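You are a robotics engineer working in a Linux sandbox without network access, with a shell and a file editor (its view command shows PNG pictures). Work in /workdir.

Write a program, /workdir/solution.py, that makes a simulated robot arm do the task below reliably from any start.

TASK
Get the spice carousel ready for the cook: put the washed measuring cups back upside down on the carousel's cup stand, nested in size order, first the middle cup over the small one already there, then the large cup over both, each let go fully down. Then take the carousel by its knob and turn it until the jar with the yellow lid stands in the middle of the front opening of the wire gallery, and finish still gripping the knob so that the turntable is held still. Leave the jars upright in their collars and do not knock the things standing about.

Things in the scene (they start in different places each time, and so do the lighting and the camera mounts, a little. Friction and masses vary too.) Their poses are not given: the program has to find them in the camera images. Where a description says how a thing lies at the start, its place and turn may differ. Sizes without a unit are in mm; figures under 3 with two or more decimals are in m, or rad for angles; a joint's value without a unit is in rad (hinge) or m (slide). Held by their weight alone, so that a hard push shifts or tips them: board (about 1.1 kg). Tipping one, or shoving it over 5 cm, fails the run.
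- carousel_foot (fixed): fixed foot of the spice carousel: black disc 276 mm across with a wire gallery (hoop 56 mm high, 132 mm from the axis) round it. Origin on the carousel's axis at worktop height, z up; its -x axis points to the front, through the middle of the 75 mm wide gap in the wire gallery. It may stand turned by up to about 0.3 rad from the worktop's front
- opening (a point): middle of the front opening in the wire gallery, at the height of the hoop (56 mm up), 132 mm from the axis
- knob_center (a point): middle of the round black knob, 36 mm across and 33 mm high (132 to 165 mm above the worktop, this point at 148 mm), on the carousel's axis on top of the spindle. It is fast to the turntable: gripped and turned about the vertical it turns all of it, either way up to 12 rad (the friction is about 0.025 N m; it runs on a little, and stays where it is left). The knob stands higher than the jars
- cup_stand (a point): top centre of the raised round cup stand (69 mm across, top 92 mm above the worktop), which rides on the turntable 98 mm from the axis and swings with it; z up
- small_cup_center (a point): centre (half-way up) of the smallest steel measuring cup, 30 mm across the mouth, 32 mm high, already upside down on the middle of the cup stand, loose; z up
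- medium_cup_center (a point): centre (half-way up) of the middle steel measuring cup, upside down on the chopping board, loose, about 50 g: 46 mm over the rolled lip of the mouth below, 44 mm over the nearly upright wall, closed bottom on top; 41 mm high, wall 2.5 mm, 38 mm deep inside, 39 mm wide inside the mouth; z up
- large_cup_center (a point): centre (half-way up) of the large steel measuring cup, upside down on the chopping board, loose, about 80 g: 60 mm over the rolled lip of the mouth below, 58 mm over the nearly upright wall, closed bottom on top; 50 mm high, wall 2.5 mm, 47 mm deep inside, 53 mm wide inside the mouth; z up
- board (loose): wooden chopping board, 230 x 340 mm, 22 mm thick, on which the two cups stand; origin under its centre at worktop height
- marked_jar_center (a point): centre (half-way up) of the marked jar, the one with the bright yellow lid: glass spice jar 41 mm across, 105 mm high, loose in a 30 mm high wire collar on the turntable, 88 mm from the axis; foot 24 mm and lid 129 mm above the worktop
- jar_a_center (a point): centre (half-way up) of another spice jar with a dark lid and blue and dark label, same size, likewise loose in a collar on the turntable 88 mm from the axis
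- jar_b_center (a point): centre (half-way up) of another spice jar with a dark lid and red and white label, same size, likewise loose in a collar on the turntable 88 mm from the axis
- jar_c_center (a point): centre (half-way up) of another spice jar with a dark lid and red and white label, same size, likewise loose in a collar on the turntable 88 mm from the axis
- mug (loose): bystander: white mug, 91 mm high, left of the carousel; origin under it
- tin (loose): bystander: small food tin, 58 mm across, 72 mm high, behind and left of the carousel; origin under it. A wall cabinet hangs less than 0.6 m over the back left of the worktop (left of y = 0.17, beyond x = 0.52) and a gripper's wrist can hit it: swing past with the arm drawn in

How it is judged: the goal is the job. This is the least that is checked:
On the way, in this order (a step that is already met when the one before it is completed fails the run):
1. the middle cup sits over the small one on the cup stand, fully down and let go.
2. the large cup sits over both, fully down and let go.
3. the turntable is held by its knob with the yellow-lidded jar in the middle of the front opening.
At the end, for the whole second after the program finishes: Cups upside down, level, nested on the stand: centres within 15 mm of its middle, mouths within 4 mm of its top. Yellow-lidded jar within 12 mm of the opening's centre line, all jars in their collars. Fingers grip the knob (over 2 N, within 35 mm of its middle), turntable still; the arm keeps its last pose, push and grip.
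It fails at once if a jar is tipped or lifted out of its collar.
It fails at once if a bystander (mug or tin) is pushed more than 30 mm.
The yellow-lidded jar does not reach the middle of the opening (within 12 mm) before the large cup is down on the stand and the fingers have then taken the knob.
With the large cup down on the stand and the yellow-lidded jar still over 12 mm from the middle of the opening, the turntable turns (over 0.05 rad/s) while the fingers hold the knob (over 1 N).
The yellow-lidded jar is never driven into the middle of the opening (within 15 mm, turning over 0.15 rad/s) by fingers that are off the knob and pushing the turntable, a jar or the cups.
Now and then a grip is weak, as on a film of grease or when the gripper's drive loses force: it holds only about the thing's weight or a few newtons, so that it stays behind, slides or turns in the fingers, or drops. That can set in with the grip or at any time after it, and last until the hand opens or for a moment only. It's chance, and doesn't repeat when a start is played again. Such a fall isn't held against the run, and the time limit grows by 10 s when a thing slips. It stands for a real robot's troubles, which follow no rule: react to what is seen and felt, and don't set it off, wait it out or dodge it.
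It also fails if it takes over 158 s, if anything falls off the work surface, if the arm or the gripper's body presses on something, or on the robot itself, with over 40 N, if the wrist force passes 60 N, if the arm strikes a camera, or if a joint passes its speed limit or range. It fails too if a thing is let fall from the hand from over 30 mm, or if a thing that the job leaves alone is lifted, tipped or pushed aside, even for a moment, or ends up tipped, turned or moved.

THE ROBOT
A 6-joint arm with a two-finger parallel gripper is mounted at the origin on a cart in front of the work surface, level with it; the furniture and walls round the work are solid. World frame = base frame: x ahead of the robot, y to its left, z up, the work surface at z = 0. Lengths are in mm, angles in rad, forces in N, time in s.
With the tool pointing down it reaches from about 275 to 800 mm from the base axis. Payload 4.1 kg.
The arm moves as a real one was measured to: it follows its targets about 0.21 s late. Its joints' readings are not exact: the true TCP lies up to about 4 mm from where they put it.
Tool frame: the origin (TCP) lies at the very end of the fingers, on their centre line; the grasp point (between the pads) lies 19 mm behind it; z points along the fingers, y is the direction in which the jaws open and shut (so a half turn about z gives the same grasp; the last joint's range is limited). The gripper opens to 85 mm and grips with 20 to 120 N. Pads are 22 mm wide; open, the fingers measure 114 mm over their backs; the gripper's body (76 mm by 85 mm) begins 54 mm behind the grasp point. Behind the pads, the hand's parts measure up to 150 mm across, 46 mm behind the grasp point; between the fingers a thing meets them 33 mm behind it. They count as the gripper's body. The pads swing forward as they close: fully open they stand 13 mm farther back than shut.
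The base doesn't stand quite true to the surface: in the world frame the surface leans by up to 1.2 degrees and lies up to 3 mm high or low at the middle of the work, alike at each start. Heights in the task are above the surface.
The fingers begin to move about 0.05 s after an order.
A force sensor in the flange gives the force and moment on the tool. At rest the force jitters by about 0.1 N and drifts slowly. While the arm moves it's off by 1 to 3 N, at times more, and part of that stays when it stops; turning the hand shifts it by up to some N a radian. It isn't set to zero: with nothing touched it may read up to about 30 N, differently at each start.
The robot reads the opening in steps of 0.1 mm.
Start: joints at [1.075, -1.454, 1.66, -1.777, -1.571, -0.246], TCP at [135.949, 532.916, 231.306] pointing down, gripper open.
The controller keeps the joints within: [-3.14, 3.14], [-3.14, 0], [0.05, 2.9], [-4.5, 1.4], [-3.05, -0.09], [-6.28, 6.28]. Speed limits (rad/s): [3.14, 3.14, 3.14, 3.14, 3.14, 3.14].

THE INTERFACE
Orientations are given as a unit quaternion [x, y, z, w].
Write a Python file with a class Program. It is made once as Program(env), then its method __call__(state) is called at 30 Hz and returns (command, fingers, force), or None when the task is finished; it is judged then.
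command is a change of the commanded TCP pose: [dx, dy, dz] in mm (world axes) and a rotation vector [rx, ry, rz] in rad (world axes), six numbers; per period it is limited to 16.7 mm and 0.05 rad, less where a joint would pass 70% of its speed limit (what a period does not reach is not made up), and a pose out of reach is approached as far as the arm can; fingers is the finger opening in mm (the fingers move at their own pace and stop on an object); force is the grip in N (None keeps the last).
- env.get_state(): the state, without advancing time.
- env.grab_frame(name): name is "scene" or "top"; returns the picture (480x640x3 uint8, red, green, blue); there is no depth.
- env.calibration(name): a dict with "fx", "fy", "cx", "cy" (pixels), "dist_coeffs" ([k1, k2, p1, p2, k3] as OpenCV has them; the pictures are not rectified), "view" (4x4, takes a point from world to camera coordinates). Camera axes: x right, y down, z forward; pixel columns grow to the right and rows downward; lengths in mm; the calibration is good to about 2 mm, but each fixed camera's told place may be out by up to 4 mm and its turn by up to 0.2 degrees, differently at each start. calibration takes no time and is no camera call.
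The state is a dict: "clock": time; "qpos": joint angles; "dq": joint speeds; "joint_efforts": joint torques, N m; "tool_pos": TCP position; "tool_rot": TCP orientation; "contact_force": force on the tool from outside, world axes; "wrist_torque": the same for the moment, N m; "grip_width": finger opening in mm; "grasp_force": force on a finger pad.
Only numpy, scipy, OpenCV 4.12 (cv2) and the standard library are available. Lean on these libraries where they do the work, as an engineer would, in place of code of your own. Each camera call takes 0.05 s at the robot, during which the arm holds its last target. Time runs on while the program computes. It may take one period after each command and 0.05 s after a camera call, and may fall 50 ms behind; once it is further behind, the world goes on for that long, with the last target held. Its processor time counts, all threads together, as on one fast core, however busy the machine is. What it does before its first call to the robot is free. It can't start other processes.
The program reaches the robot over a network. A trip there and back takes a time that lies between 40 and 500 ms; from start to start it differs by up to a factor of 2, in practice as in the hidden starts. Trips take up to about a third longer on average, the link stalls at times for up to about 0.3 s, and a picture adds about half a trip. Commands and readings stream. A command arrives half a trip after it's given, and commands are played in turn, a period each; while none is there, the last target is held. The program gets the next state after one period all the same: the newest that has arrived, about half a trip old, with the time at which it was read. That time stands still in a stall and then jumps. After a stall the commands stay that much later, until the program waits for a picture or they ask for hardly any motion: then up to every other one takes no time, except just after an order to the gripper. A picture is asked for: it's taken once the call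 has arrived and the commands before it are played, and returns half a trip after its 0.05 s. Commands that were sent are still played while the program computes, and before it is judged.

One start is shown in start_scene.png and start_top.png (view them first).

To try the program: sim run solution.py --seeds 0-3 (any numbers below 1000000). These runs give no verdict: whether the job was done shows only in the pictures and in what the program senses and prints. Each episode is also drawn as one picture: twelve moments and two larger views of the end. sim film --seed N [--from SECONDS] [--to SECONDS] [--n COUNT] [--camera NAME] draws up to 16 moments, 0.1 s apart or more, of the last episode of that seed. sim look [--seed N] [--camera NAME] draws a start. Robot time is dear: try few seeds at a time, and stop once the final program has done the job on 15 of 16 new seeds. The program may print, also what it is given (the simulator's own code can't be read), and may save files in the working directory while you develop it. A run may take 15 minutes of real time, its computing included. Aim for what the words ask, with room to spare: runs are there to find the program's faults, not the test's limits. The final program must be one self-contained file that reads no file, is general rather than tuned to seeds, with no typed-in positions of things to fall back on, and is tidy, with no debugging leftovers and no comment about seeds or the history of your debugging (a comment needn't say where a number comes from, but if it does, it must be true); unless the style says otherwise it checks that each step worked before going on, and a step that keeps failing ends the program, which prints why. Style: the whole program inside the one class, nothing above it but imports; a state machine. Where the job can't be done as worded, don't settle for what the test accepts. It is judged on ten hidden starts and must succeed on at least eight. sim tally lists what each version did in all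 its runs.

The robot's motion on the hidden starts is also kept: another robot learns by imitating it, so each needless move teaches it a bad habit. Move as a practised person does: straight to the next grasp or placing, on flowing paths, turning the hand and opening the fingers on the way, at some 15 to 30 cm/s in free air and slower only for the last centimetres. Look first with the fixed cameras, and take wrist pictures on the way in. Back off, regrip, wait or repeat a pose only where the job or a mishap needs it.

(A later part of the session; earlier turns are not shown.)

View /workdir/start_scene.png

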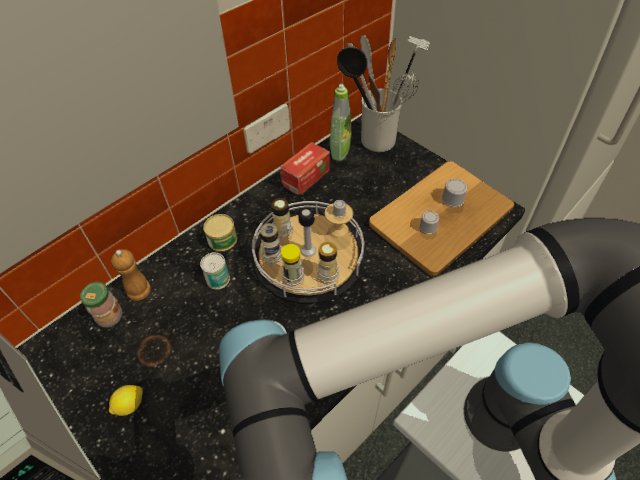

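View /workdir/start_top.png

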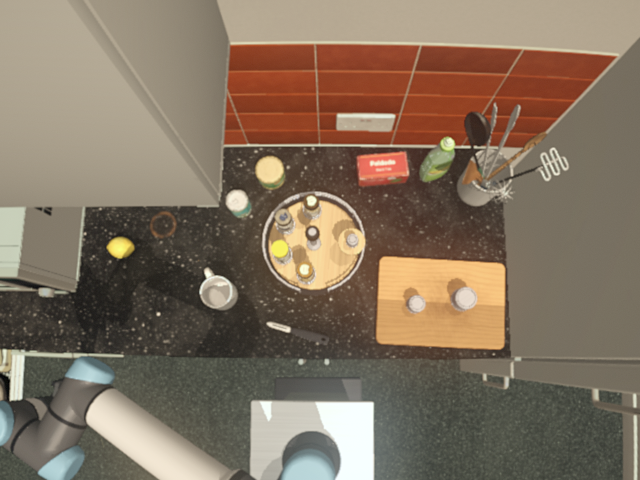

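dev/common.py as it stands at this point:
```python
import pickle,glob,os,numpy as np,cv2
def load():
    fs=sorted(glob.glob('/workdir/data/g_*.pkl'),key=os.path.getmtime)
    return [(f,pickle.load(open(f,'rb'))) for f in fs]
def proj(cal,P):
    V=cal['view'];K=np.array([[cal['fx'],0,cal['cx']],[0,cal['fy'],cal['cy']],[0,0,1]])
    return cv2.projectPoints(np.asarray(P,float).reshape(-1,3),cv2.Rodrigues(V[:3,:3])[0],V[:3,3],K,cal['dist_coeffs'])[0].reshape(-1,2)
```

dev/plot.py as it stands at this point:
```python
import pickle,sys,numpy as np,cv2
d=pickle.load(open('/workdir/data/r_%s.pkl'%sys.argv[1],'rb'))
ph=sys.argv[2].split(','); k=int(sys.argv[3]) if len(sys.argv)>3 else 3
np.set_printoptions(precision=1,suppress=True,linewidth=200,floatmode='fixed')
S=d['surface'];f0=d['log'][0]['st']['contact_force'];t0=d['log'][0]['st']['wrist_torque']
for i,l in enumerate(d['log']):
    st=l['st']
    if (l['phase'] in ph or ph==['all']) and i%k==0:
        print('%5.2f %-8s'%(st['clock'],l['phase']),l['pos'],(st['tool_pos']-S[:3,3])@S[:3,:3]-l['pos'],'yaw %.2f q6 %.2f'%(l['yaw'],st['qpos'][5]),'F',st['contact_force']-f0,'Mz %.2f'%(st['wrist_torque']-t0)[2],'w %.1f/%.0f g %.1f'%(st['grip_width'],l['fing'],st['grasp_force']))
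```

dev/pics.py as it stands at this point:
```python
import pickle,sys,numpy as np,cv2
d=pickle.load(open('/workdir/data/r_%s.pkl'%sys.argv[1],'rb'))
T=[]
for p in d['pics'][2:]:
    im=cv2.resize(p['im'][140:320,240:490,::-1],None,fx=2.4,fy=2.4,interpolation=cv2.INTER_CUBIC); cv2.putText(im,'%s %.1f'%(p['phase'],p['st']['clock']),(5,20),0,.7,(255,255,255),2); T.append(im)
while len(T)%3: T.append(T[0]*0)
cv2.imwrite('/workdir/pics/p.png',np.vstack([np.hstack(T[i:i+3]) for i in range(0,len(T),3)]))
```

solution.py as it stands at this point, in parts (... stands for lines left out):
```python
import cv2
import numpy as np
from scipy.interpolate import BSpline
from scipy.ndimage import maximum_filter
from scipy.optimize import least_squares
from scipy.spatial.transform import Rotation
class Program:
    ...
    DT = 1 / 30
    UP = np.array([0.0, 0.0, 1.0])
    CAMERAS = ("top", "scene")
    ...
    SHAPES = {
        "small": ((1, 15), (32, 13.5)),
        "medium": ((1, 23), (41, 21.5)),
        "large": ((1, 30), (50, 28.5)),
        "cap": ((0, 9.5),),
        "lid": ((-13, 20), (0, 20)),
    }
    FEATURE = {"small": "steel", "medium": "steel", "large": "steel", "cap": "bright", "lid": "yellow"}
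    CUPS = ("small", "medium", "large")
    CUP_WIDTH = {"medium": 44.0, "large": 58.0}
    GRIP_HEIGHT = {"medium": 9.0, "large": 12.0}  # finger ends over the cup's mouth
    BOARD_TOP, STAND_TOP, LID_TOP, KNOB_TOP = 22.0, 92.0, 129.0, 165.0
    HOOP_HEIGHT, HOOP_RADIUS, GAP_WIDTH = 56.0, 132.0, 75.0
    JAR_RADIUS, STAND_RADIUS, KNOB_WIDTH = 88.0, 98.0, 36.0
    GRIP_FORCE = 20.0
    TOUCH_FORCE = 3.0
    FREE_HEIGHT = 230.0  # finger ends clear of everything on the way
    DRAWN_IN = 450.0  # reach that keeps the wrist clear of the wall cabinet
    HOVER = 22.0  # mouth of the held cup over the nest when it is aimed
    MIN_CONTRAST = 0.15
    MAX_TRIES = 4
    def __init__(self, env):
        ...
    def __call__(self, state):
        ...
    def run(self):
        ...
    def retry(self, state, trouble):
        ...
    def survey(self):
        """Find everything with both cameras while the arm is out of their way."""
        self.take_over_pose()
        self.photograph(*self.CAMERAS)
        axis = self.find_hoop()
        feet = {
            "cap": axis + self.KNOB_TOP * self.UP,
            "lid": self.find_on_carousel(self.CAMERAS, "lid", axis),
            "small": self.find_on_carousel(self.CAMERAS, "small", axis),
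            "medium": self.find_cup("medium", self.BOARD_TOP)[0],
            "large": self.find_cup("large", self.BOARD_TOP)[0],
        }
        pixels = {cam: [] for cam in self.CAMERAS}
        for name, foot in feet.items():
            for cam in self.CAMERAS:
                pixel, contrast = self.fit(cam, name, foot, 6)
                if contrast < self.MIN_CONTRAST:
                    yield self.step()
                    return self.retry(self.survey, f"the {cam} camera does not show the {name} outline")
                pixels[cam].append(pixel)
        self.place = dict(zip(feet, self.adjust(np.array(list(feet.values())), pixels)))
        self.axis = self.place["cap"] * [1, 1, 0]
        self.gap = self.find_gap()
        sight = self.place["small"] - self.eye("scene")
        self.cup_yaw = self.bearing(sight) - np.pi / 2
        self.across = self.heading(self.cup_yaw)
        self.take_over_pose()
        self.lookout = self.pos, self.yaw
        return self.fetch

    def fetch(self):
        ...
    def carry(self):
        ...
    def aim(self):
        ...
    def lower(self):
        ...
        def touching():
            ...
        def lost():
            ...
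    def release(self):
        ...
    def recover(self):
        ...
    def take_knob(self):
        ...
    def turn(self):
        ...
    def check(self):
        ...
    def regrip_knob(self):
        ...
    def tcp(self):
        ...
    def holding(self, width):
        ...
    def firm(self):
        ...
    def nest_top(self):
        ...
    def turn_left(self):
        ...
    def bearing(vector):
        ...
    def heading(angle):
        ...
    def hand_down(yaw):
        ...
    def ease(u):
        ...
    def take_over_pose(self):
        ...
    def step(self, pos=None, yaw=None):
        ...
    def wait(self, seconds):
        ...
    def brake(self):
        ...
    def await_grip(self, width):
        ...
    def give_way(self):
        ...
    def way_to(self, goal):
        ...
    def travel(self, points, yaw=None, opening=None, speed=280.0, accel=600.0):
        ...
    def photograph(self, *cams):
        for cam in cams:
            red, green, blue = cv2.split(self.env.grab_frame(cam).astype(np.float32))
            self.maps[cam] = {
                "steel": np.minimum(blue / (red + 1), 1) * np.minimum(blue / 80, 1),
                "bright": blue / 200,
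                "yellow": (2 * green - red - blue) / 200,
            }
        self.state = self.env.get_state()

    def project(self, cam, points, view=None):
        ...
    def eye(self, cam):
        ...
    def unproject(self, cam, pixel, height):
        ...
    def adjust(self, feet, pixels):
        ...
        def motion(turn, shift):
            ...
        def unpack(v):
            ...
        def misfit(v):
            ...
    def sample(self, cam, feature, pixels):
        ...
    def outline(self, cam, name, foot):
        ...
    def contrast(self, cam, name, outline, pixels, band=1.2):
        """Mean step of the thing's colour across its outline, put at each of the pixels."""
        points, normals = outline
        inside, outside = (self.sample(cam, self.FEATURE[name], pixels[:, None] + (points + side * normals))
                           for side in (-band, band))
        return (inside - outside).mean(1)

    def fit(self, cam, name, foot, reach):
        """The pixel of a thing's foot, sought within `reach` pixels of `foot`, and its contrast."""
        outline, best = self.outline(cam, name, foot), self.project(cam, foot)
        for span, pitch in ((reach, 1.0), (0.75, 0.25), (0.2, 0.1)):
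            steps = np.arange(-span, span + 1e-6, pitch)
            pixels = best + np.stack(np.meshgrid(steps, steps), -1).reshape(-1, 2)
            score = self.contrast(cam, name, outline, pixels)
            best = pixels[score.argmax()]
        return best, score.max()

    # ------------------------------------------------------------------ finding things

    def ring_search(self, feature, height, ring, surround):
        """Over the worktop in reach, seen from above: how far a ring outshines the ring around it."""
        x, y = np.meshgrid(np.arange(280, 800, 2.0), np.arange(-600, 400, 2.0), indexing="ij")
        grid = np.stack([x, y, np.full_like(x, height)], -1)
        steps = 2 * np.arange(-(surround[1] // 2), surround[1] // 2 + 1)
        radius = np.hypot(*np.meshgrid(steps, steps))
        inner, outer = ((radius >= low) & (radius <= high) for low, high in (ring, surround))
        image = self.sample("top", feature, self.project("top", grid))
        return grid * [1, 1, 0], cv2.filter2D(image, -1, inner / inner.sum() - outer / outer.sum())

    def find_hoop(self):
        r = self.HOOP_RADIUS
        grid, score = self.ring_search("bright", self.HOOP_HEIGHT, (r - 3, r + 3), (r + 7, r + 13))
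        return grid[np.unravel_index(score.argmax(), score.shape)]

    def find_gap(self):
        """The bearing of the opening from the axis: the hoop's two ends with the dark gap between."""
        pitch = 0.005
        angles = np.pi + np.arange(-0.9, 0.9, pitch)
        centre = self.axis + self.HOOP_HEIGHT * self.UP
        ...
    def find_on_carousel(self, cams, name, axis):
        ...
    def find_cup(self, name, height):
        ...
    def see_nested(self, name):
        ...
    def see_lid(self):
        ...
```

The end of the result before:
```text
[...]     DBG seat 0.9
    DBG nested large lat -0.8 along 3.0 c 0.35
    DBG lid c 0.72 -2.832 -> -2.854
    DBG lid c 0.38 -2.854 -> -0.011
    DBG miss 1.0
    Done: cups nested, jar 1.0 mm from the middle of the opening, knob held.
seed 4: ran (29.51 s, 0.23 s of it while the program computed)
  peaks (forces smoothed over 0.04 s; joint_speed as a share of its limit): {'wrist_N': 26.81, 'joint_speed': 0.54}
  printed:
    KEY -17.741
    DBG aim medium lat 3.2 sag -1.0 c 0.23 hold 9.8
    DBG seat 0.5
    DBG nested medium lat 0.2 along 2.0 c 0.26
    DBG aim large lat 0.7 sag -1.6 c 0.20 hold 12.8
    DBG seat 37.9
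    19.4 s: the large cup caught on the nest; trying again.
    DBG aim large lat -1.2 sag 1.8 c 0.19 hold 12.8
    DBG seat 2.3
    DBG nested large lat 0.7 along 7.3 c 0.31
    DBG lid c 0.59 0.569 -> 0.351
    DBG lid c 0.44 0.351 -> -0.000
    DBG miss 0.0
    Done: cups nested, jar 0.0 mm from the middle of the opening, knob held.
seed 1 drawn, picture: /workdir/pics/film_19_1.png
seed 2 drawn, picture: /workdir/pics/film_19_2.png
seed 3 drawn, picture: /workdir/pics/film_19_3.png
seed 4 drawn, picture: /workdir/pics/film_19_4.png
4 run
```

```bash
cd /workdir/dev; python3 plot.py -22.149 aim,lower,release 3 | head -90; cat > pics2.py <<'E'
import pickle,sys,numpy as np,cv2
sys.path.insert(0,'/workdir')
from solution import Program
class Env:
    def __init__(s,d): s.d=d
    def calibration(s,c): return s.d['cal'][c]
rows=[]
for key in sys.argv[1:]:
    d=pickle.load(open('/workdir/data/r_%s.pkl'%key,'rb'))
    p=Program(Env(d)); p.view=d['view']
    c=p.project('scene',d['place']['small']+[0,0,45]).astype(int)
    T=[]
    for q in d['pics']:
        if q['cam']!='scene' or q['phase']=='check': continue
        im=cv2.resize(q['im'][c[1]-36:c[1]+36,c[0]-22:c[0]+22,::-1],None,fx=6,fy=6,interpolation=cv2.INTER_CUBIC); im=cv2.convertScaleAbs(im,alpha=1.3); cv2.putText(im,'%s %.1f'%(q['phase'],q['st']['clock']),(5,20),0,.7,(255,255,255),2); T.append(im)
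    while len(T)<7: T.append(T[0]*0)
    rows.append(np.hstack(T[:7]))
cv2.imwrite('/workdir/pics/p.png',np.vstack(rows))
E
python3 pics2.py -22.149 -8.552 -15.950 -17.741
```

View /workdir/pics/p.png

```text
 8.91 aim      [552.0 -38.5 155.9] [ -13.0 -109.3   19.1] yaw -2.39 q6 0.29 F [-8.3  2.3 -2.0] Mz -0.06 w 43.2/0 g 27.4
 9.01 aim      [552.0 -38.5 155.9] [ -9.5 -82.1  19.8] yaw -2.39 q6 0.33 F [-7.3  2.8 -2.0] Mz -0.04 w 43.2/0 g 27.4
 9.12 aim      [552.0 -38.5 155.9] [ -6.0 -54.4  19.4] yaw -2.39 q6 0.38 F [-7.0  3.3  0.1] Mz -0.05 w 43.2/0 g 27.4
 9.98 lower    [552.2 -38.3 155.1] [-0.3 -0.2  0.8] yaw -2.39 q6 0.48 F [-6.9  3.3 -0.2] Mz -0.06 w 43.2/0 g 27.4
10.08 lower    [552.7 -37.8 150.7] [-0.8 -0.7  5.1] yaw -2.39 q6 0.48 F [-6.8  3.0 -0.1] Mz -0.06 w 43.2/0 g 27.4
10.19 lower    [553.0 -37.5 142.7] [-1.1 -0.9 13.2] yaw -2.39 q6 0.48 F [-6.9  3.2 -0.4] Mz -0.06 w 43.2/0 g 27.4
10.29 lower    [553.0 -37.5 135.7] [-1.1 -1.0 20.1] yaw -2.39 q6 0.48 F [-6.7  3.0 -0.3] Mz -0.04 w 43.2/0 g 27.4
10.39 lower    [553.0 -37.5 132.6] [-1.1 -1.0 23.2] yaw -2.39 q6 0.48 F [-7.0  3.0 -0.4] Mz -0.05 w 43.2/0 g 27.4
10.49 lower    [553.0 -37.5 132.2] [-1.1 -1.0 23.6] yaw -2.39 q6 0.48 F [-7.1  3.0 -0.3] Mz -0.08 w 43.2/0 g 27.4
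10.58 lower    [553.0 -37.5 131.9] [-1.0 -1.0 23.7] yaw -2.39 q6 0.48 F [-6.7  3.0 -0.2] Mz -0.07 w 43.2/0 g 27.4
10.69 lower    [553.0 -37.5 131.6] [-0.7 -0.7 22.2] yaw -2.39 q6 0.48 F [-6.8  2.6 -0.0] Mz -0.07 w 43.2/0 g 27.4
10.79 lower    [553.0 -37.5 131.3] [-0.4 -0.4 18.0] yaw -2.39 q6 0.48 F [-6.8  3.8  0.2] Mz -0.04 w 43.2/0 g 27.4
10.89 lower    [553.0 -37.5 131.0] [-0.2 -0.2 12.1] yaw -2.39 q6 0.49 F [-6.5  3.4 -0.7] Mz -0.04 w 43.2/0 g 27.4
10.98 lower    [553.0 -37.5 130.7] [-0.1 -0.1  7.4] yaw -2.39 q6 0.49 F [-6.5  3.1 -0.1] Mz -0.04 w 43.2/0 g 27.4
11.08 lower    [553.0 -37.5 130.4] [-0.1 -0.0  4.4] yaw -2.39 q6 0.49 F [-7.2  3.3  0.2] Mz -0.06 w 43.2/0 g 27.4
11.19 lower    [553.0 -37.5 130.1] [-0.1 -0.0  2.9] yaw -2.39 q6 0.49 F [-6.8  3.3 -0.1] Mz -0.04 w 43.2/0 g 27.4
11.29 lower    [553.0 -37.5 129.8] [ 0.0 -0.0  2.5] yaw -2.39 q6 0.49 F [-6.8  2.8  2.4] Mz -0.04 w 43.2/0 g 27.7
11.38 lower    [553.0 -37.5 132.6] [ 0.1 -0.0 -0.5] yaw -2.39 q6 0.49 F [-6.5  3.3  4.3] Mz -0.04 w 43.2/0 g 27.8
11.48 lower    [553.0 -37.5 140.9] [ 0.2 -0.0 -9.1] yaw -2.39 q6 0.49 F [-6.7  3.4  5.8] Mz -0.05 w 43.2/0 g 28.0
11.59 lower    [553.0 -37.5 150.9] [  0.3  -0.0 -19.4] yaw -2.39 q6 0.49 F [-6.8  3.6  7.2] Mz -0.06 w 43.2/0 g 28.1
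11.68 lower    [553.0 -37.5 155.6] [  0.4   0.0 -24.2] yaw -2.39 q6 0.49 F [-6.7  3.6  8.1] Mz -0.06 w 43.2/0 g 28.2
11.79 aim      [553.0 -37.5 155.9] [  0.5   0.0 -24.7] yaw -2.39 q6 0.49 F [-6.6  4.2  9.6] Mz -0.05 w 43.2/0 g 28.3
11.89 aim      [553.0 -37.5 155.9] [  0.5   0.0 -24.9] yaw -2.39 q6 0.49 F [-6.4  4.3 10.6] Mz -0.06 w 43.2/0 g 28.4
11.99 aim      [553.0 -37.5 155.9] [  0.4   0.1 -24.3] yaw -2.39 q6 0.49 F [-5.7  3.2  4.7] Mz -0.04 w 43.2/0 g 28.0
12.87 lower    [552.9 -37.6 154.0] [0.1 0.1 1.8] yaw -2.39 q6 0.48 F [-6.9  3.4 -0.4] Mz -0.06 w 43.2/0 g 27.5
12.97 lower    [552.8 -37.7 148.4] [0.2 0.3 7.4] yaw -2.39 q6 0.48 F [-6.8  3.5 -0.4] Mz -0.06 w 43.2/0 g 27.5
13.07 lower    [552.7 -37.8 139.9] [ 0.3  0.3 15.9] yaw -2.39 q6 0.48 F [-6.7  3.3 -0.3] Mz -0.06 w 43.2/0 g 27.5
13.16 lower    [552.7 -37.8 134.3] [ 0.3  0.3 21.6] yaw -2.39 q6 0.48 F [-7.0  3.3 -0.4] Mz -0.04 w 43.2/0 g 27.5
13.26 lower    [552.7 -37.8 132.4] [ 0.3  0.4 23.4] yaw -2.39 q6 0.48 F [-6.9  3.5 -0.4] Mz -0.05 w 43.2/0 g 27.5
13.37 lower    [552.7 -37.8 132.1] [ 0.3  0.3 23.7] yaw -2.39 q6 0.48 F [-6.6  3.5 -0.1] Mz -0.05 w 43.2/0 g 27.5
13.47 lower    [552.7 -37.8 131.8] [ 0.3  0.3 23.4] yaw -2.39 q6 0.48 F [-6.7  3.2  0.2] Mz -0.05 w 43.2/0 g 27.5
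13.57 lower    [552.7 -37.8 131.5] [ 0.3  0.2 21.1] yaw -2.39 q6 0.48 F [-6.5  2.9  0.3] Mz -0.06 w 43.2/0 g 27.5
13.66 lower    [552.7 -37.8 131.2] [ 0.2  0.1 16.5] yaw -2.39 q6 0.48 F [-5.9  3.1  0.0] Mz -0.04 w 43.2/0 g 27.5
13.77 lower    [552.7 -37.8 130.9] [ 0.1  0.1 10.1] yaw -2.39 q6 0.48 F [-5.9  3.1 -0.9] Mz -0.04 w 43.2/0 g 27.5
13.87 lower    [552.7 -37.8 130.6] [0.0 0.0 5.9] yaw -2.39 q6 0.49 F [-6.2  3.4 -0.9] Mz -0.06 w 43.2/0 g 27.5
13.96 lower    [552.7 -37.8 130.3] [-0.1  0.0  3.8] yaw -2.39 q6 0.49 F [-7.0  3.6 -0.5] Mz -0.05 w 43.2/0 g 27.5
14.07 lower    [552.7 -37.8 130.0] [-0.0  0.0  2.7] yaw -2.39 q6 0.49 F [-6.8  3.0 -0.0] Mz -0.02 w 43.2/0 g 27.5
14.17 lower    [552.7 -37.8 129.7] [0.0 0.0 2.4] yaw -2.39 q6 0.49 F [-6.5  3.2  1.6] Mz -0.06 w 43.2/0 g 27.6
14.27 lower    [552.7 -37.8 129.4] [-0.0  0.0  2.3] yaw -2.39 q6 0.49 F [-6.6  3.2 -0.2] Mz -0.04 w 43.2/0 g 27.5
14.37 lower    [552.7 -37.8 128.6] [-0.0  0.0  2.6] yaw -2.39 q6 0.49 F [-6.9  3.3 -0.3] Mz -0.07 w 43.2/0 g 27.5
14.46 lower    [552.7 -37.8 125.2] [-0.0  0.0  5.7] yaw -2.39 q6 0.49 F [-7.0  3.5 -0.7] Mz -0.05 w 43.2/0 g 27.5
14.56 lower    [552.7 -37.8 119.0] [-0.0  0.0 11.6] yaw -2.39 q6 0.49 F [-6.9  3.6 -0.5] Mz -0.06 w 43.2/0 g 27.5
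14.66 lower    [552.7 -37.8 112.1] [-0.0  0.0 18.2] yaw -2.39 q6 0.49 F [-6.8  3.4 -0.5] Mz -0.07 w 43.2/0 g 27.5
14.77 lower    [552.7 -37.8 105.9] [-0.0  0.0 24.0] yaw -2.39 q6 0.49 F [-6.6  3.5 -0.3] Mz -0.04 w 43.2/0 g 27.5
14.86 lower    [552.7 -37.8 102.5] [-0.0  0.0 27.2] yaw -2.39 q6 0.49 F [-6.6  3.4 -0.2] Mz -0.05 w 43.2/0 g 27.5
14.97 lower    [552.7 -37.8 101.8] [-0.0  0.0 27.5] yaw -2.39 q6 0.49 F [-6.9  3.3 -0.1] Mz -0.06 w 43.2/0 g 27.5
15.06 lower    [552.7 -37.8 101.6] [ 0.0  0.0 26.4] yaw -2.39 q6 0.49 F [-6.5  3.5 -0.1] Mz -0.05 w 43.2/0 g 27.5
15.16 lower    [552.7 -37.8 101.4] [ 0.0 -0.0 23.4] yaw -2.39 q6 0.49 F [-6.9  3.0 -0.0] Mz -0.05 w 43.2/0 g 27.5
15.26 lower    [552.7 -37.8 101.2] [ 0.0  0.0 18.5] yaw -2.39 q6 0.49 F [-6.6  3.7 -0.8] Mz -0.06 w 43.2/0 g 27.5
15.37 lower    [552.7 -37.8 101.0] [ 0.0 -0.0 12.2] yaw -2.39 q6 0.49 F [-6.1  2.4 -0.0] Mz -0.05 w 43.2/0 g 27.5
15.47 lower    [552.7 -37.8 100.8] [-0.0  0.0  7.2] yaw -2.39 q6 0.49 F [-6.8  2.7 -0.6] Mz -0.04 w 43.2/0 g 27.5
15.57 release  [552.7 -37.8 100.7] [-0.1  0.0  3.9] yaw -2.39 q6 0.49 F [-8.6  4.6 10.8] Mz -0.04 w 43.2/64 g 28.9
15.67 release  [552.7 -37.8 100.7] [ 0.9 -0.2  3.6] yaw -2.39 q6 0.49 F [-7.6  4.1 21.0] Mz 0.01 w 43.3/64 g 29.6
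20.70 aim      [558.5 -42.3 167.8] [ -26.8 -102.3   11.6] yaw -2.39 q6 0.29 F [-5.3  3.1  0.3] Mz -0.06 w 58.8/0 g 21.5
20.80 aim      [558.5 -42.3 167.8] [-19.8 -76.4  15.4] yaw -2.39 q6 0.33 F [-6.8  2.1 -1.0] Mz -0.05 w 58.8/0 g 21.5
20.90 aim      [558.5 -42.3 167.8] [-13.2 -52.0  17.2] yaw -2.39 q6 0.38 F [-7.6  1.0 -1.5] Mz -0.03 w 58.8/0 g 21.5
21.77 lower    [558.5 -42.4 166.9] [-0.0 -0.0  0.8] yaw -2.39 q6 0.48 F [-6.5  3.0 -0.6] Mz -0.06 w 58.8/0 g 21.5
21.88 lower    [558.4 -42.4 162.5] [0.0 0.1 5.1] yaw -2.39 q6 0.48 F [-6.5  3.3 -0.5] Mz -0.03 w 58.8/0 g 21.5
21.98 lower    [558.4 -42.4 154.5] [ 0.0  0.1 13.2] yaw -2.39 q6 0.48 F [-6.7  3.3 -0.5] Mz -0.05 w 58.8/0 g 21.5
22.07 lower    [558.4 -42.4 147.6] [ 0.1  0.1 20.1] yaw -2.39 q6 0.48 F [-6.6  3.1 -0.4] Mz -0.05 w 58.8/0 g 21.5
22.18 lower    [558.4 -42.4 144.5] [ 0.1  0.1 23.2] yaw -2.39 q6 0.48 F [-6.6  3.1 -0.6] Mz -0.05 w 58.8/0 g 21.5
22.27 lower    [558.4 -42.4 144.1] [ 0.1  0.1 23.6] yaw -2.39 q6 0.48 F [-6.4  2.9 -0.3] Mz -0.06 w 58.8/0 g 21.5
22.38 lower    [558.4 -42.4 143.8] [ 0.1  0.1 23.6] yaw -2.39 q6 0.48 F [-6.7  2.8 -0.2] Mz -0.03 w 58.8/0 g 21.5
22.48 lower    [558.4 -42.4 143.5] [ 0.1  0.1 22.1] yaw -2.39 q6 0.48 F [-6.4  2.8  0.0] Mz -0.04 w 58.8/0 g 21.5
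22.58 lower    [558.4 -42.4 143.2] [ 0.1  0.0 17.9] yaw -2.39 q6 0.48 F [-5.8  3.8  0.3] Mz -0.05 w 58.8/0 g 21.5
22.68 lower    [558.4 -42.4 142.9] [ 0.0  0.0 12.5] yaw -2.39 q6 0.48 F [-6.1  2.8 -0.4] Mz -0.06 w 58.8/0 g 21.5
22.77 lower    [558.4 -42.4 142.6] [-0.1  0.0  7.3] yaw -2.39 q6 0.48 F [-5.9  3.2 -0.3] Mz -0.04 w 58.8/0 g 21.5
22.88 lower    [558.4 -42.4 142.3] [-0.1  0.0  4.2] yaw -2.39 q6 0.48 F [-6.4  3.6 -0.7] Mz -0.04 w 58.8/0 g 21.5
22.98 lower    [558.4 -42.4 142.0] [-0.1  0.0  3.0] yaw -2.39 q6 0.48 F [-6.4  3.3 -0.5] Mz -0.06 w 58.8/0 g 21.5
23.07 lower    [558.4 -42.4 141.7] [-0.1  0.0  2.5] yaw -2.39 q6 0.48 F [-6.8  4.0 -0.3] Mz -0.04 w 58.8/0 g 21.5
23.18 lower    [558.4 -42.4 141.4] [-0.1  0.0  2.2] yaw -2.39 q6 0.48 F [-6.7  3.4 -0.5] Mz -0.07 w 58.8/0 g 21.5
23.27 lower    [558.4 -42.4 141.0] [-0.1  0.0  2.2] yaw -2.39 q6 0.48 F [-6.7  3.4 -0.4] Mz -0.05 w 58.8/0 g 21.5
23.38 lower    [558.4 -42.4 138.6] [-0.1  0.0  4.3] yaw -2.39 q6 0.48 F [-6.7  3.1 -0.3] Mz -0.04 w 58.8/0 g 21.5
23.48 lower    [558.4 -42.4 133.3] [-0.0  0.0  9.3] yaw -2.39 q6 0.48 F [-6.6  3.3 -0.3] Mz -0.05 w 58.8/0 g 21.5
23.57 lower    [558.4 -42.4 126.4] [-0.0  0.0 15.9] yaw -2.39 q6 0.48 F [-6.5  3.4 -0.4] Mz -0.05 w 58.8/0 g 21.5
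23.68 lower    [558.4 -42.4 119.5] [-0.0  0.0 22.4] yaw -2.39 q6 0.48 F [-6.7  3.3 -0.4] Mz -0.04 w 58.8/0 g 21.5
23.78 lower    [558.4 -42.4 112.7] [-0.1  0.0 29.0] yaw -2.39 q6 0.48 F [-6.3  3.4 -0.5] Mz -0.05 w 58.8/0 g 21.5
23.88 lower    [558.4 -42.4 107.3] [-0.0  0.0 34.0] yaw -2.39 q6 0.48 F [-6.4  3.4 -0.6] Mz -0.06 w 58.8/0 g 21.5
23.98 lower    [558.4 -42.4 105.0] [-0.0  0.0 35.5] yaw -2.39 q6 0.48 F [-6.1  3.6 -0.4] Mz -0.05 w 58.8/0 g 21.5
24.07 lower    [558.4 -42.4 104.6] [ 0.0  0.0 33.4] yaw -2.39 q6 0.48 F [-6.9  3.1 -0.5] Mz -0.06 w 58.8/0 g 21.5
24.18 lower    [558.4 -42.4 104.4] [ 0.0 -0.0 28.6] yaw -2.39 q6 0.48 F [-6.8  3.2  0.5] Mz -0.06 w 58.8/0 g 21.5
24.28 lower    [558.4 -42.4 104.2] [ 0.0 -0.0 22.9] yaw -2.39 q6 0.48 F [-6.1  2.8 -0.4] Mz -0.06 w 58.8/0 g 21.5
24.38 lower    [558.4 -42.4 104.0] [ 0.0 -0.0 17.2] yaw -2.39 q6 0.48 F [-6.4  3.2 -0.7] Mz -0.05 w 58.8/0 g 21.5
24.48 lower    [558.4 -42.4 103.8] [-0.0 -0.0 10.5] yaw -2.39 q6 0.48 F [-5.7  3.4 -1.1] Mz -0.05 w 58.8/0 g 21.5
24.57 lower    [558.4 -42.4 103.6] [-0.0  0.0  6.2] yaw -2.39 q6 0.48 F [-6.6  2.9 -1.2] Mz -0.05 w 58.8/0 g 21.5
24.68 lower    [558.4 -42.4 103.4] [-0.1  0.0  3.5] yaw -2.39 q6 0.48 F [-6.5  3.5 -1.2] Mz -0.06 w 58.8/0 g 21.5
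24.77 lower    [558.4 -42.4 103.2] [-0.1  0.0  2.2] yaw -2.39 q6 0.48 F [-6.1  3.3 -0.8] Mz -0.04 w 58.8/0 g 21.5
24.88 lower    [558.4 -42.4 103.0] [-0.1  0.0  1.7] yaw -2.39 q6 0.48 F [-6.5  2.9 -0.5] Mz -0.04 w 58.8/0 g 21.5
24.98 lower    [558.4 -42.4 102.8] [-0.1  0.0  1.5] yaw -2.39 q6 0.48 F [-6.5  3.1 -0.8] Mz -0.04 w 58.8/0 g 21.5
25.08 lower    [558.4 -42.4 102.6] [-0.1  0.0  1.4] yaw -2.39 q6 0.48 F [-6.1  3.4 -0.4] Mz -0.03 w 58.8/0 g 21.5
```

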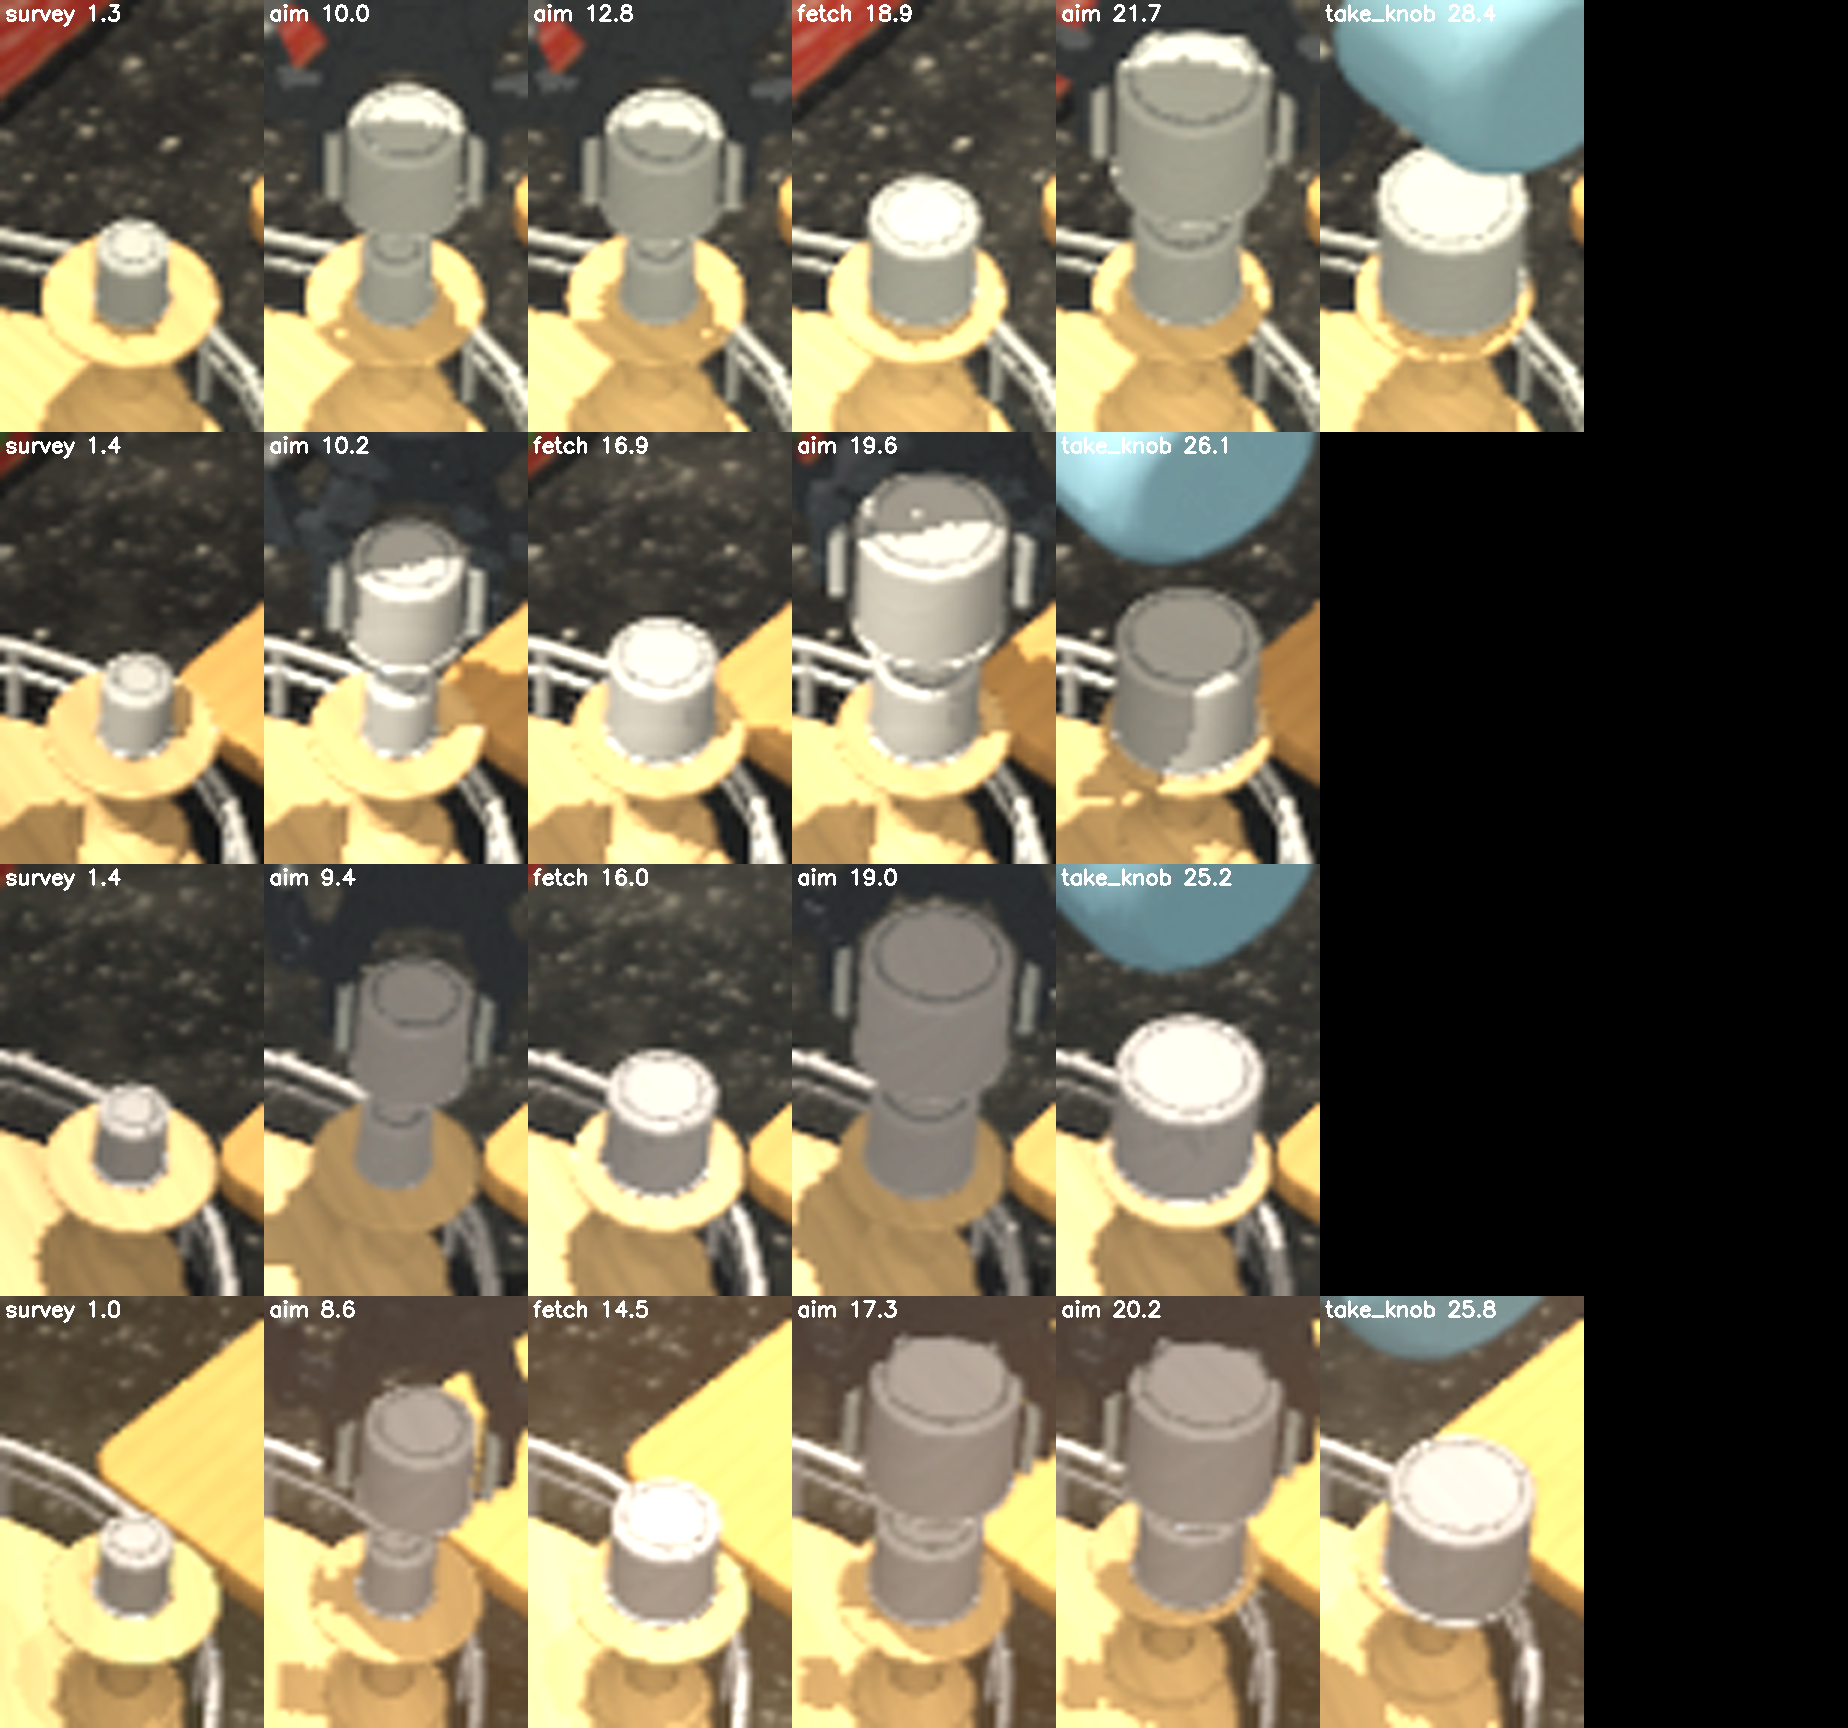

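```bash
cd /workdir; python3 - <<'E'
s=open('solution.py').read()
s=s.replace('''                "yellow": (2 * green - red - blue) / 200,
''','''                "yellow": (2 * green - red - blue) / 200,
                "warm": (red - blue) / 200,
''')
a=s.index("    def fit(self"); b=s.index("    # ------------------------------------------------------------------ finding things")
s=s[:a]+'''    def fit(self, cam, name, foot, reach):
        """The pixel of a thing's foot, sought within `reach` pixels of `foot`, and its contrast."""
        outline, best = self.outline(cam, name, foot), self.project(cam, foot)
        for span, pitch in ((reach, 1.0), (0.75, 0.25)):
            steps = np.arange(-span, span + 1e-6, pitch)
            pixels = best + np.stack(np.meshgrid(steps, steps), -1).reshape(-1, 2)
            score = self.contrast(cam, name, outline, pixels)
            best = pixels[score.argmax()]
        return best, score.max()

    def refine(self, cam, name, foot, pixel):
        """The foot's pixel to a fraction, from the steepest change of colour across the outline."""
        points, normals = self.outline(cam, name, foot)
        offsets = np.linspace(-2.5, 2.5, 21)
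        for _ in range(2):
            lines = pixel + points[:, None] + offsets[:, None] * normals[:, None]
            own, warm, bright = (self.sample(cam, f, lines) for f in (self.FEATURE[name], "warm", "bright"))
            slope = np.hypot(3 * (warm[:, 4:] - warm[:, :-4]), bright[:, 4:] - bright[:, :-4]) ** 4 + 1e-12
            edges = slope @ offsets[2:-2] / slope.sum(1)
            trust = np.clip((own[:, 3] - own[:, -4]) / 0.2 - 0.3, 0.01, 1)
            model = np.column_stack([normals, np.ones(len(normals))])
            fit = least_squares(lambda v: trust * (model @ v - edges), np.zeros(3), loss="soft_l1", f_scale=0.2).x
            pixel = pixel + fit[:2]
        self.dbg = (fit[2], lines[:, 10] + edges[:, None] * normals, trust, edges - model @ fit)
        return pixel

'''+s[b:]
s=s.replace("pixels[cam].append(pixel)","pixels[cam].append(self.refine(cam, name, foot, pixel))")
open('solution.py','w').write(s)
E
cat > dev/tv2.py <<'E'
from common import *
import time,sys
sys.path.insert(0,'/workdir')
import solution
from solution import Program
np.set_printoptions(precision=2,suppress=True,linewidth=200)
class Env:
    def __init__(s,d): s.d=d
    def calibration(s,c): return s.d[c+'_cal']
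    def grab_frame(s,c): return s.d[c][0]
    def get_state(s): return s.d['state']
R=[];X=[];DR=[]
for i,(f,d) in enumerate(load()):
    p=Program(Env(d)); p.state=d['state']; t=time.process_time(); list(p.survey()); t=time.process_time()-t
    P=p.place; a=P['cap']; r=[];dr=[]
    al=np.cross([0,0,1],p.across)
    for n,v in P.items():
        u=[]
        for c in p.CAMERAS:
            px=p.refine(c,n,v,p.fit(c,n,v,3)[0]); dr.append(p.dbg[0]); u.append(p.unproject(c,px,v[2]))
        r+= [(u[1]-u[0])@p.across,(u[1]-u[0])@al]
    R.append(r);DR.append(dr)
    X.append([t,np.linalg.norm((P['lid']-a)[:2]),np.linalg.norm((P['small']-a)[:2]),*(p.surface[:2,2]*57.3),p.gap-np.pi]); print(i,np.array(X[-1]))
print('X',np.mean(X,0),np.std(X,0));print('scene-top',np.mean(R,0),np.std(R,0));print('dr',np.mean(DR,0),np.std(DR,0))
E
cat > dev/tv3.py <<'E'
import pickle,sys,numpy as np,cv2
sys.path.insert(0,'/workdir')
from solution import Program
np.set_printoptions(precision=2,suppress=True,linewidth=200)
class Env:
    def __init__(s,d): s.d=d
    def calibration(s,c): return s.d['cal'][c]
    def grab_frame(s,c): return s.ims[c]
    def get_state(s): return s.d['log'][0]['st']
rows=[]
for key in sys.argv[1:]:
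    d=pickle.load(open('/workdir/data/r_%s.pkl'%key,'rb'))
    e=Env(d);p=Program(e); e.ims={q['cam']:q['im'] for q in d['pics'][:2]};p.state=e.get_state(); list(p.survey())
    S=p.place['small']; al=np.cross([0,0,1],p.across)
    c=p.project('scene',S+[0,0,45]).astype(int)
    T=[];print(key)
    for q in d['pics']:
        if q['cam']!='scene' or q['phase'] not in('survey','aim','fetch','take_knob'): continue
        e.ims['scene']=q['im'];p.photograph('scene')
        if q['phase']=='aim':
            n=q['cup']; w=q['pos']@d['surface'][:3,:3].T+d['surface'][:3,3]; foot=(w-p.surface[:3,3])@p.surface[:3,:3]-[0,0,9.8 if n=='medium' else 12.8]
        else: n={'survey':'small','fetch':'medium','take_knob':'large'}[q['phase']]; foot=S
        p0=p.fit('scene',n,foot,8)[0]; p1=p.refine('scene',n,foot,p0)
        o=[p.unproject('scene',x,foot[2])-foot for x in (p0,p1)]
        print('  ',q['phase'],n,'old/new lat,along',[np.array([x@p.across,x@al]) for x in o],'cmd',np.array([(foot-S)@p.across,(foot-S)@al]),'dr %.2f'%p.dbg[0])
        im=cv2.resize(q['im'][c[1]-36:c[1]+36,c[0]-22:c[0]+22,::-1],None,fx=6,fy=6,interpolation=cv2.INTER_CUBIC); im=cv2.convertScaleAbs(im,alpha=1.2)
        def dot(x,col): cv2.circle(im,tuple(np.round((x-c+[22,36]+.5)*6-.5).astype(int)),1,col,-1)
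        for x in p.outline('scene',n,foot)[0]+p1: dot(x,(0,0,255))
        for x in p.dbg[1][p.dbg[2]>.3]: dot(x,(0,255,0))
        for x in p.project('scene',S+34.5*p.heading(np.arange(0,6.28,.15))): dot(x,(255,0,0))
        T.append(im)
    while len(T)<6: T.append(T[0]*0)
    rows.append(np.hstack(T[:6]))
cv2.imwrite('/workdir/pics/p.png',np.vstack(rows))
E
cd dev; python3 tv2.py; python3 tv3.py -22.149 -8.552 -15.950 -17.741
```

View /workdir/pics/p.png

```text
0 [  0.77  88.74 100.23  -0.19  -1.25  -0.28]
1 [ 0.55 87.22 97.7  -0.28 -1.47  0.27]
2 [ 0.57 87.6  98.66 -0.41 -1.17 -0.14]
3 [ 0.49 85.94 97.87 -0.53 -0.73  0.06]
4 [ 0.5  88.42 98.2   0.03 -0.83 -0.25]
5 [ 0.54 88.76 96.57  0.15 -0.85 -0.13]
6 [ 0.63 88.84 96.77 -0.35 -1.22 -0.07]
7 [ 0.53 85.92 97.64 -0.76 -1.12 -0.15]
8 [ 0.48 88.43 97.45  0.09 -1.01  0.17]
9 [ 0.48 88.93 97.92  0.   -1.11  0.17]
10 [ 0.47 88.82 96.38  0.19 -1.13 -0.21]
11 [ 0.52 86.33 98.   -0.05 -1.19 -0.28]
12 [ 0.61 87.82 99.96 -1.46 -1.14 -0.2 ]
13 [ 0.51 86.73 97.37 -0.5  -1.05 -0.14]
X [ 0.55 87.75 97.91 -0.29 -1.09 -0.09] [0.08 1.09 1.08 0.43 0.18 0.17]
scene-top [ 0.97 -0.29 -0.24  0.76 -0.17 -0.34 -0.48 -0.14 -0.37 -0.01] [0.43 0.44 0.29 0.71 0.26 0.23 0.16 0.17 0.24 0.34]
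dr [ 0.87  0.01  0.26  0.18  0.04  0.14 -0.05 -0.12 -0.02 -0.13] [0.12 0.12 0.08 0.32 0.11 0.08 0.09 0.05 0.08 0.06]
-22.149
   survey small old/new lat,along [array([-0.02,  0.76]), array([-0.55, -0.5 ])] cmd [0. 0.] dr 0.07
   aim medium old/new lat,along [array([1.62, 3.09]), array([1.19, 2.7 ])] cmd [0.16 0.16] dr -0.03
   aim medium old/new lat,along [array([1.11, 0.8 ]), array([0.47, 0.71])] cmd [-1.32  0.15] dr -0.10
   fetch medium old/new lat,along [array([-0.8 ,  8.36]), array([-1.21,  6.81])] cmd [0. 0.] dr -0.30
   aim large old/new lat,along [array([0.54, 0.78]), array([1.18, 0.9 ])] cmd [-1.97  7.4 ] dr -0.28
   take_knob large old/new lat,along [array([-0.86, 10.66]), array([-1.21,  9.08])] cmd [0. 0.] dr -0.25
-8.552
   survey small old/new lat,along [array([-0.63,  0.74]), array([-0.18, -0.25])] cmd [0. 0.] dr 0.15
   aim medium old/new lat,along [array([0.49, 2.37]), array([0.44, 1.14])] cmd [0.  0.6] dr 0.26
   fetch medium old/new lat,along [array([-1.91,  3.02]), array([-1.99,  3.06])] cmd [0. 0.] dr -0.23
   aim large old/new lat,along [array([-0.03,  0.78]), array([ 0.44, -0.69])] cmd [-2.14  3.16] dr 0.17
   take_knob large old/new lat,along [array([-3.14,  3.72]), array([-3.33,  4.26])] cmd [0. 0.] dr -0.25
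-15.950
   survey small old/new lat,along [array([-0.06,  0.78]), array([-0.25, -0.03])] cmd [0. 0.] dr 0.01
   aim medium old/new lat,along [array([2.82, 1.13]), array([1.81, 0.3 ])] cmd [ 0.28 -0.22] dr 0.15
   fetch medium old/new lat,along [array([-0.82,  3.05]), array([-1.29,  2.27])] cmd [0. 0.] dr -0.24
   aim large old/new lat,along [array([2.75, 1.9 ]), array([2.2 , 2.62])] cmd [-3.44  2.32] dr 0.10
   take_knob large old/new lat,along [array([-1.64,  6.11]), array([-2.18,  5.72])] cmd [0. 0.] dr -0.30
-17.741
   survey small old/new lat,along [array([ 0.11, -1.51]), array([-0.06, -0.42])] cmd [0. 0.] dr 0.16
   aim medium old/new lat,along [array([2.78, 1.08]), array([3.53, 1.59])] cmd [ 0.11 -0.53] dr -0.13
   fetch medium old/new lat,along [array([-0.11,  1.52]), array([0.05, 2.27])] cmd [0. 0.] dr -0.30
   aim large old/new lat,along [array([3.89, 1.22]), array([3.44, 1.57])] cmd [-2.88  1.51] dr -0.64
   aim large old/new lat,along [array([ 2.41, -1.98]), array([ 2.96, -2.42])] cmd [-3.55  1.51] dr -0.39
   take_knob large old/new lat,along [array([0.59, 8.5 ]), array([0.48, 9.68])] cmd [0. 0.] dr -0.28
```

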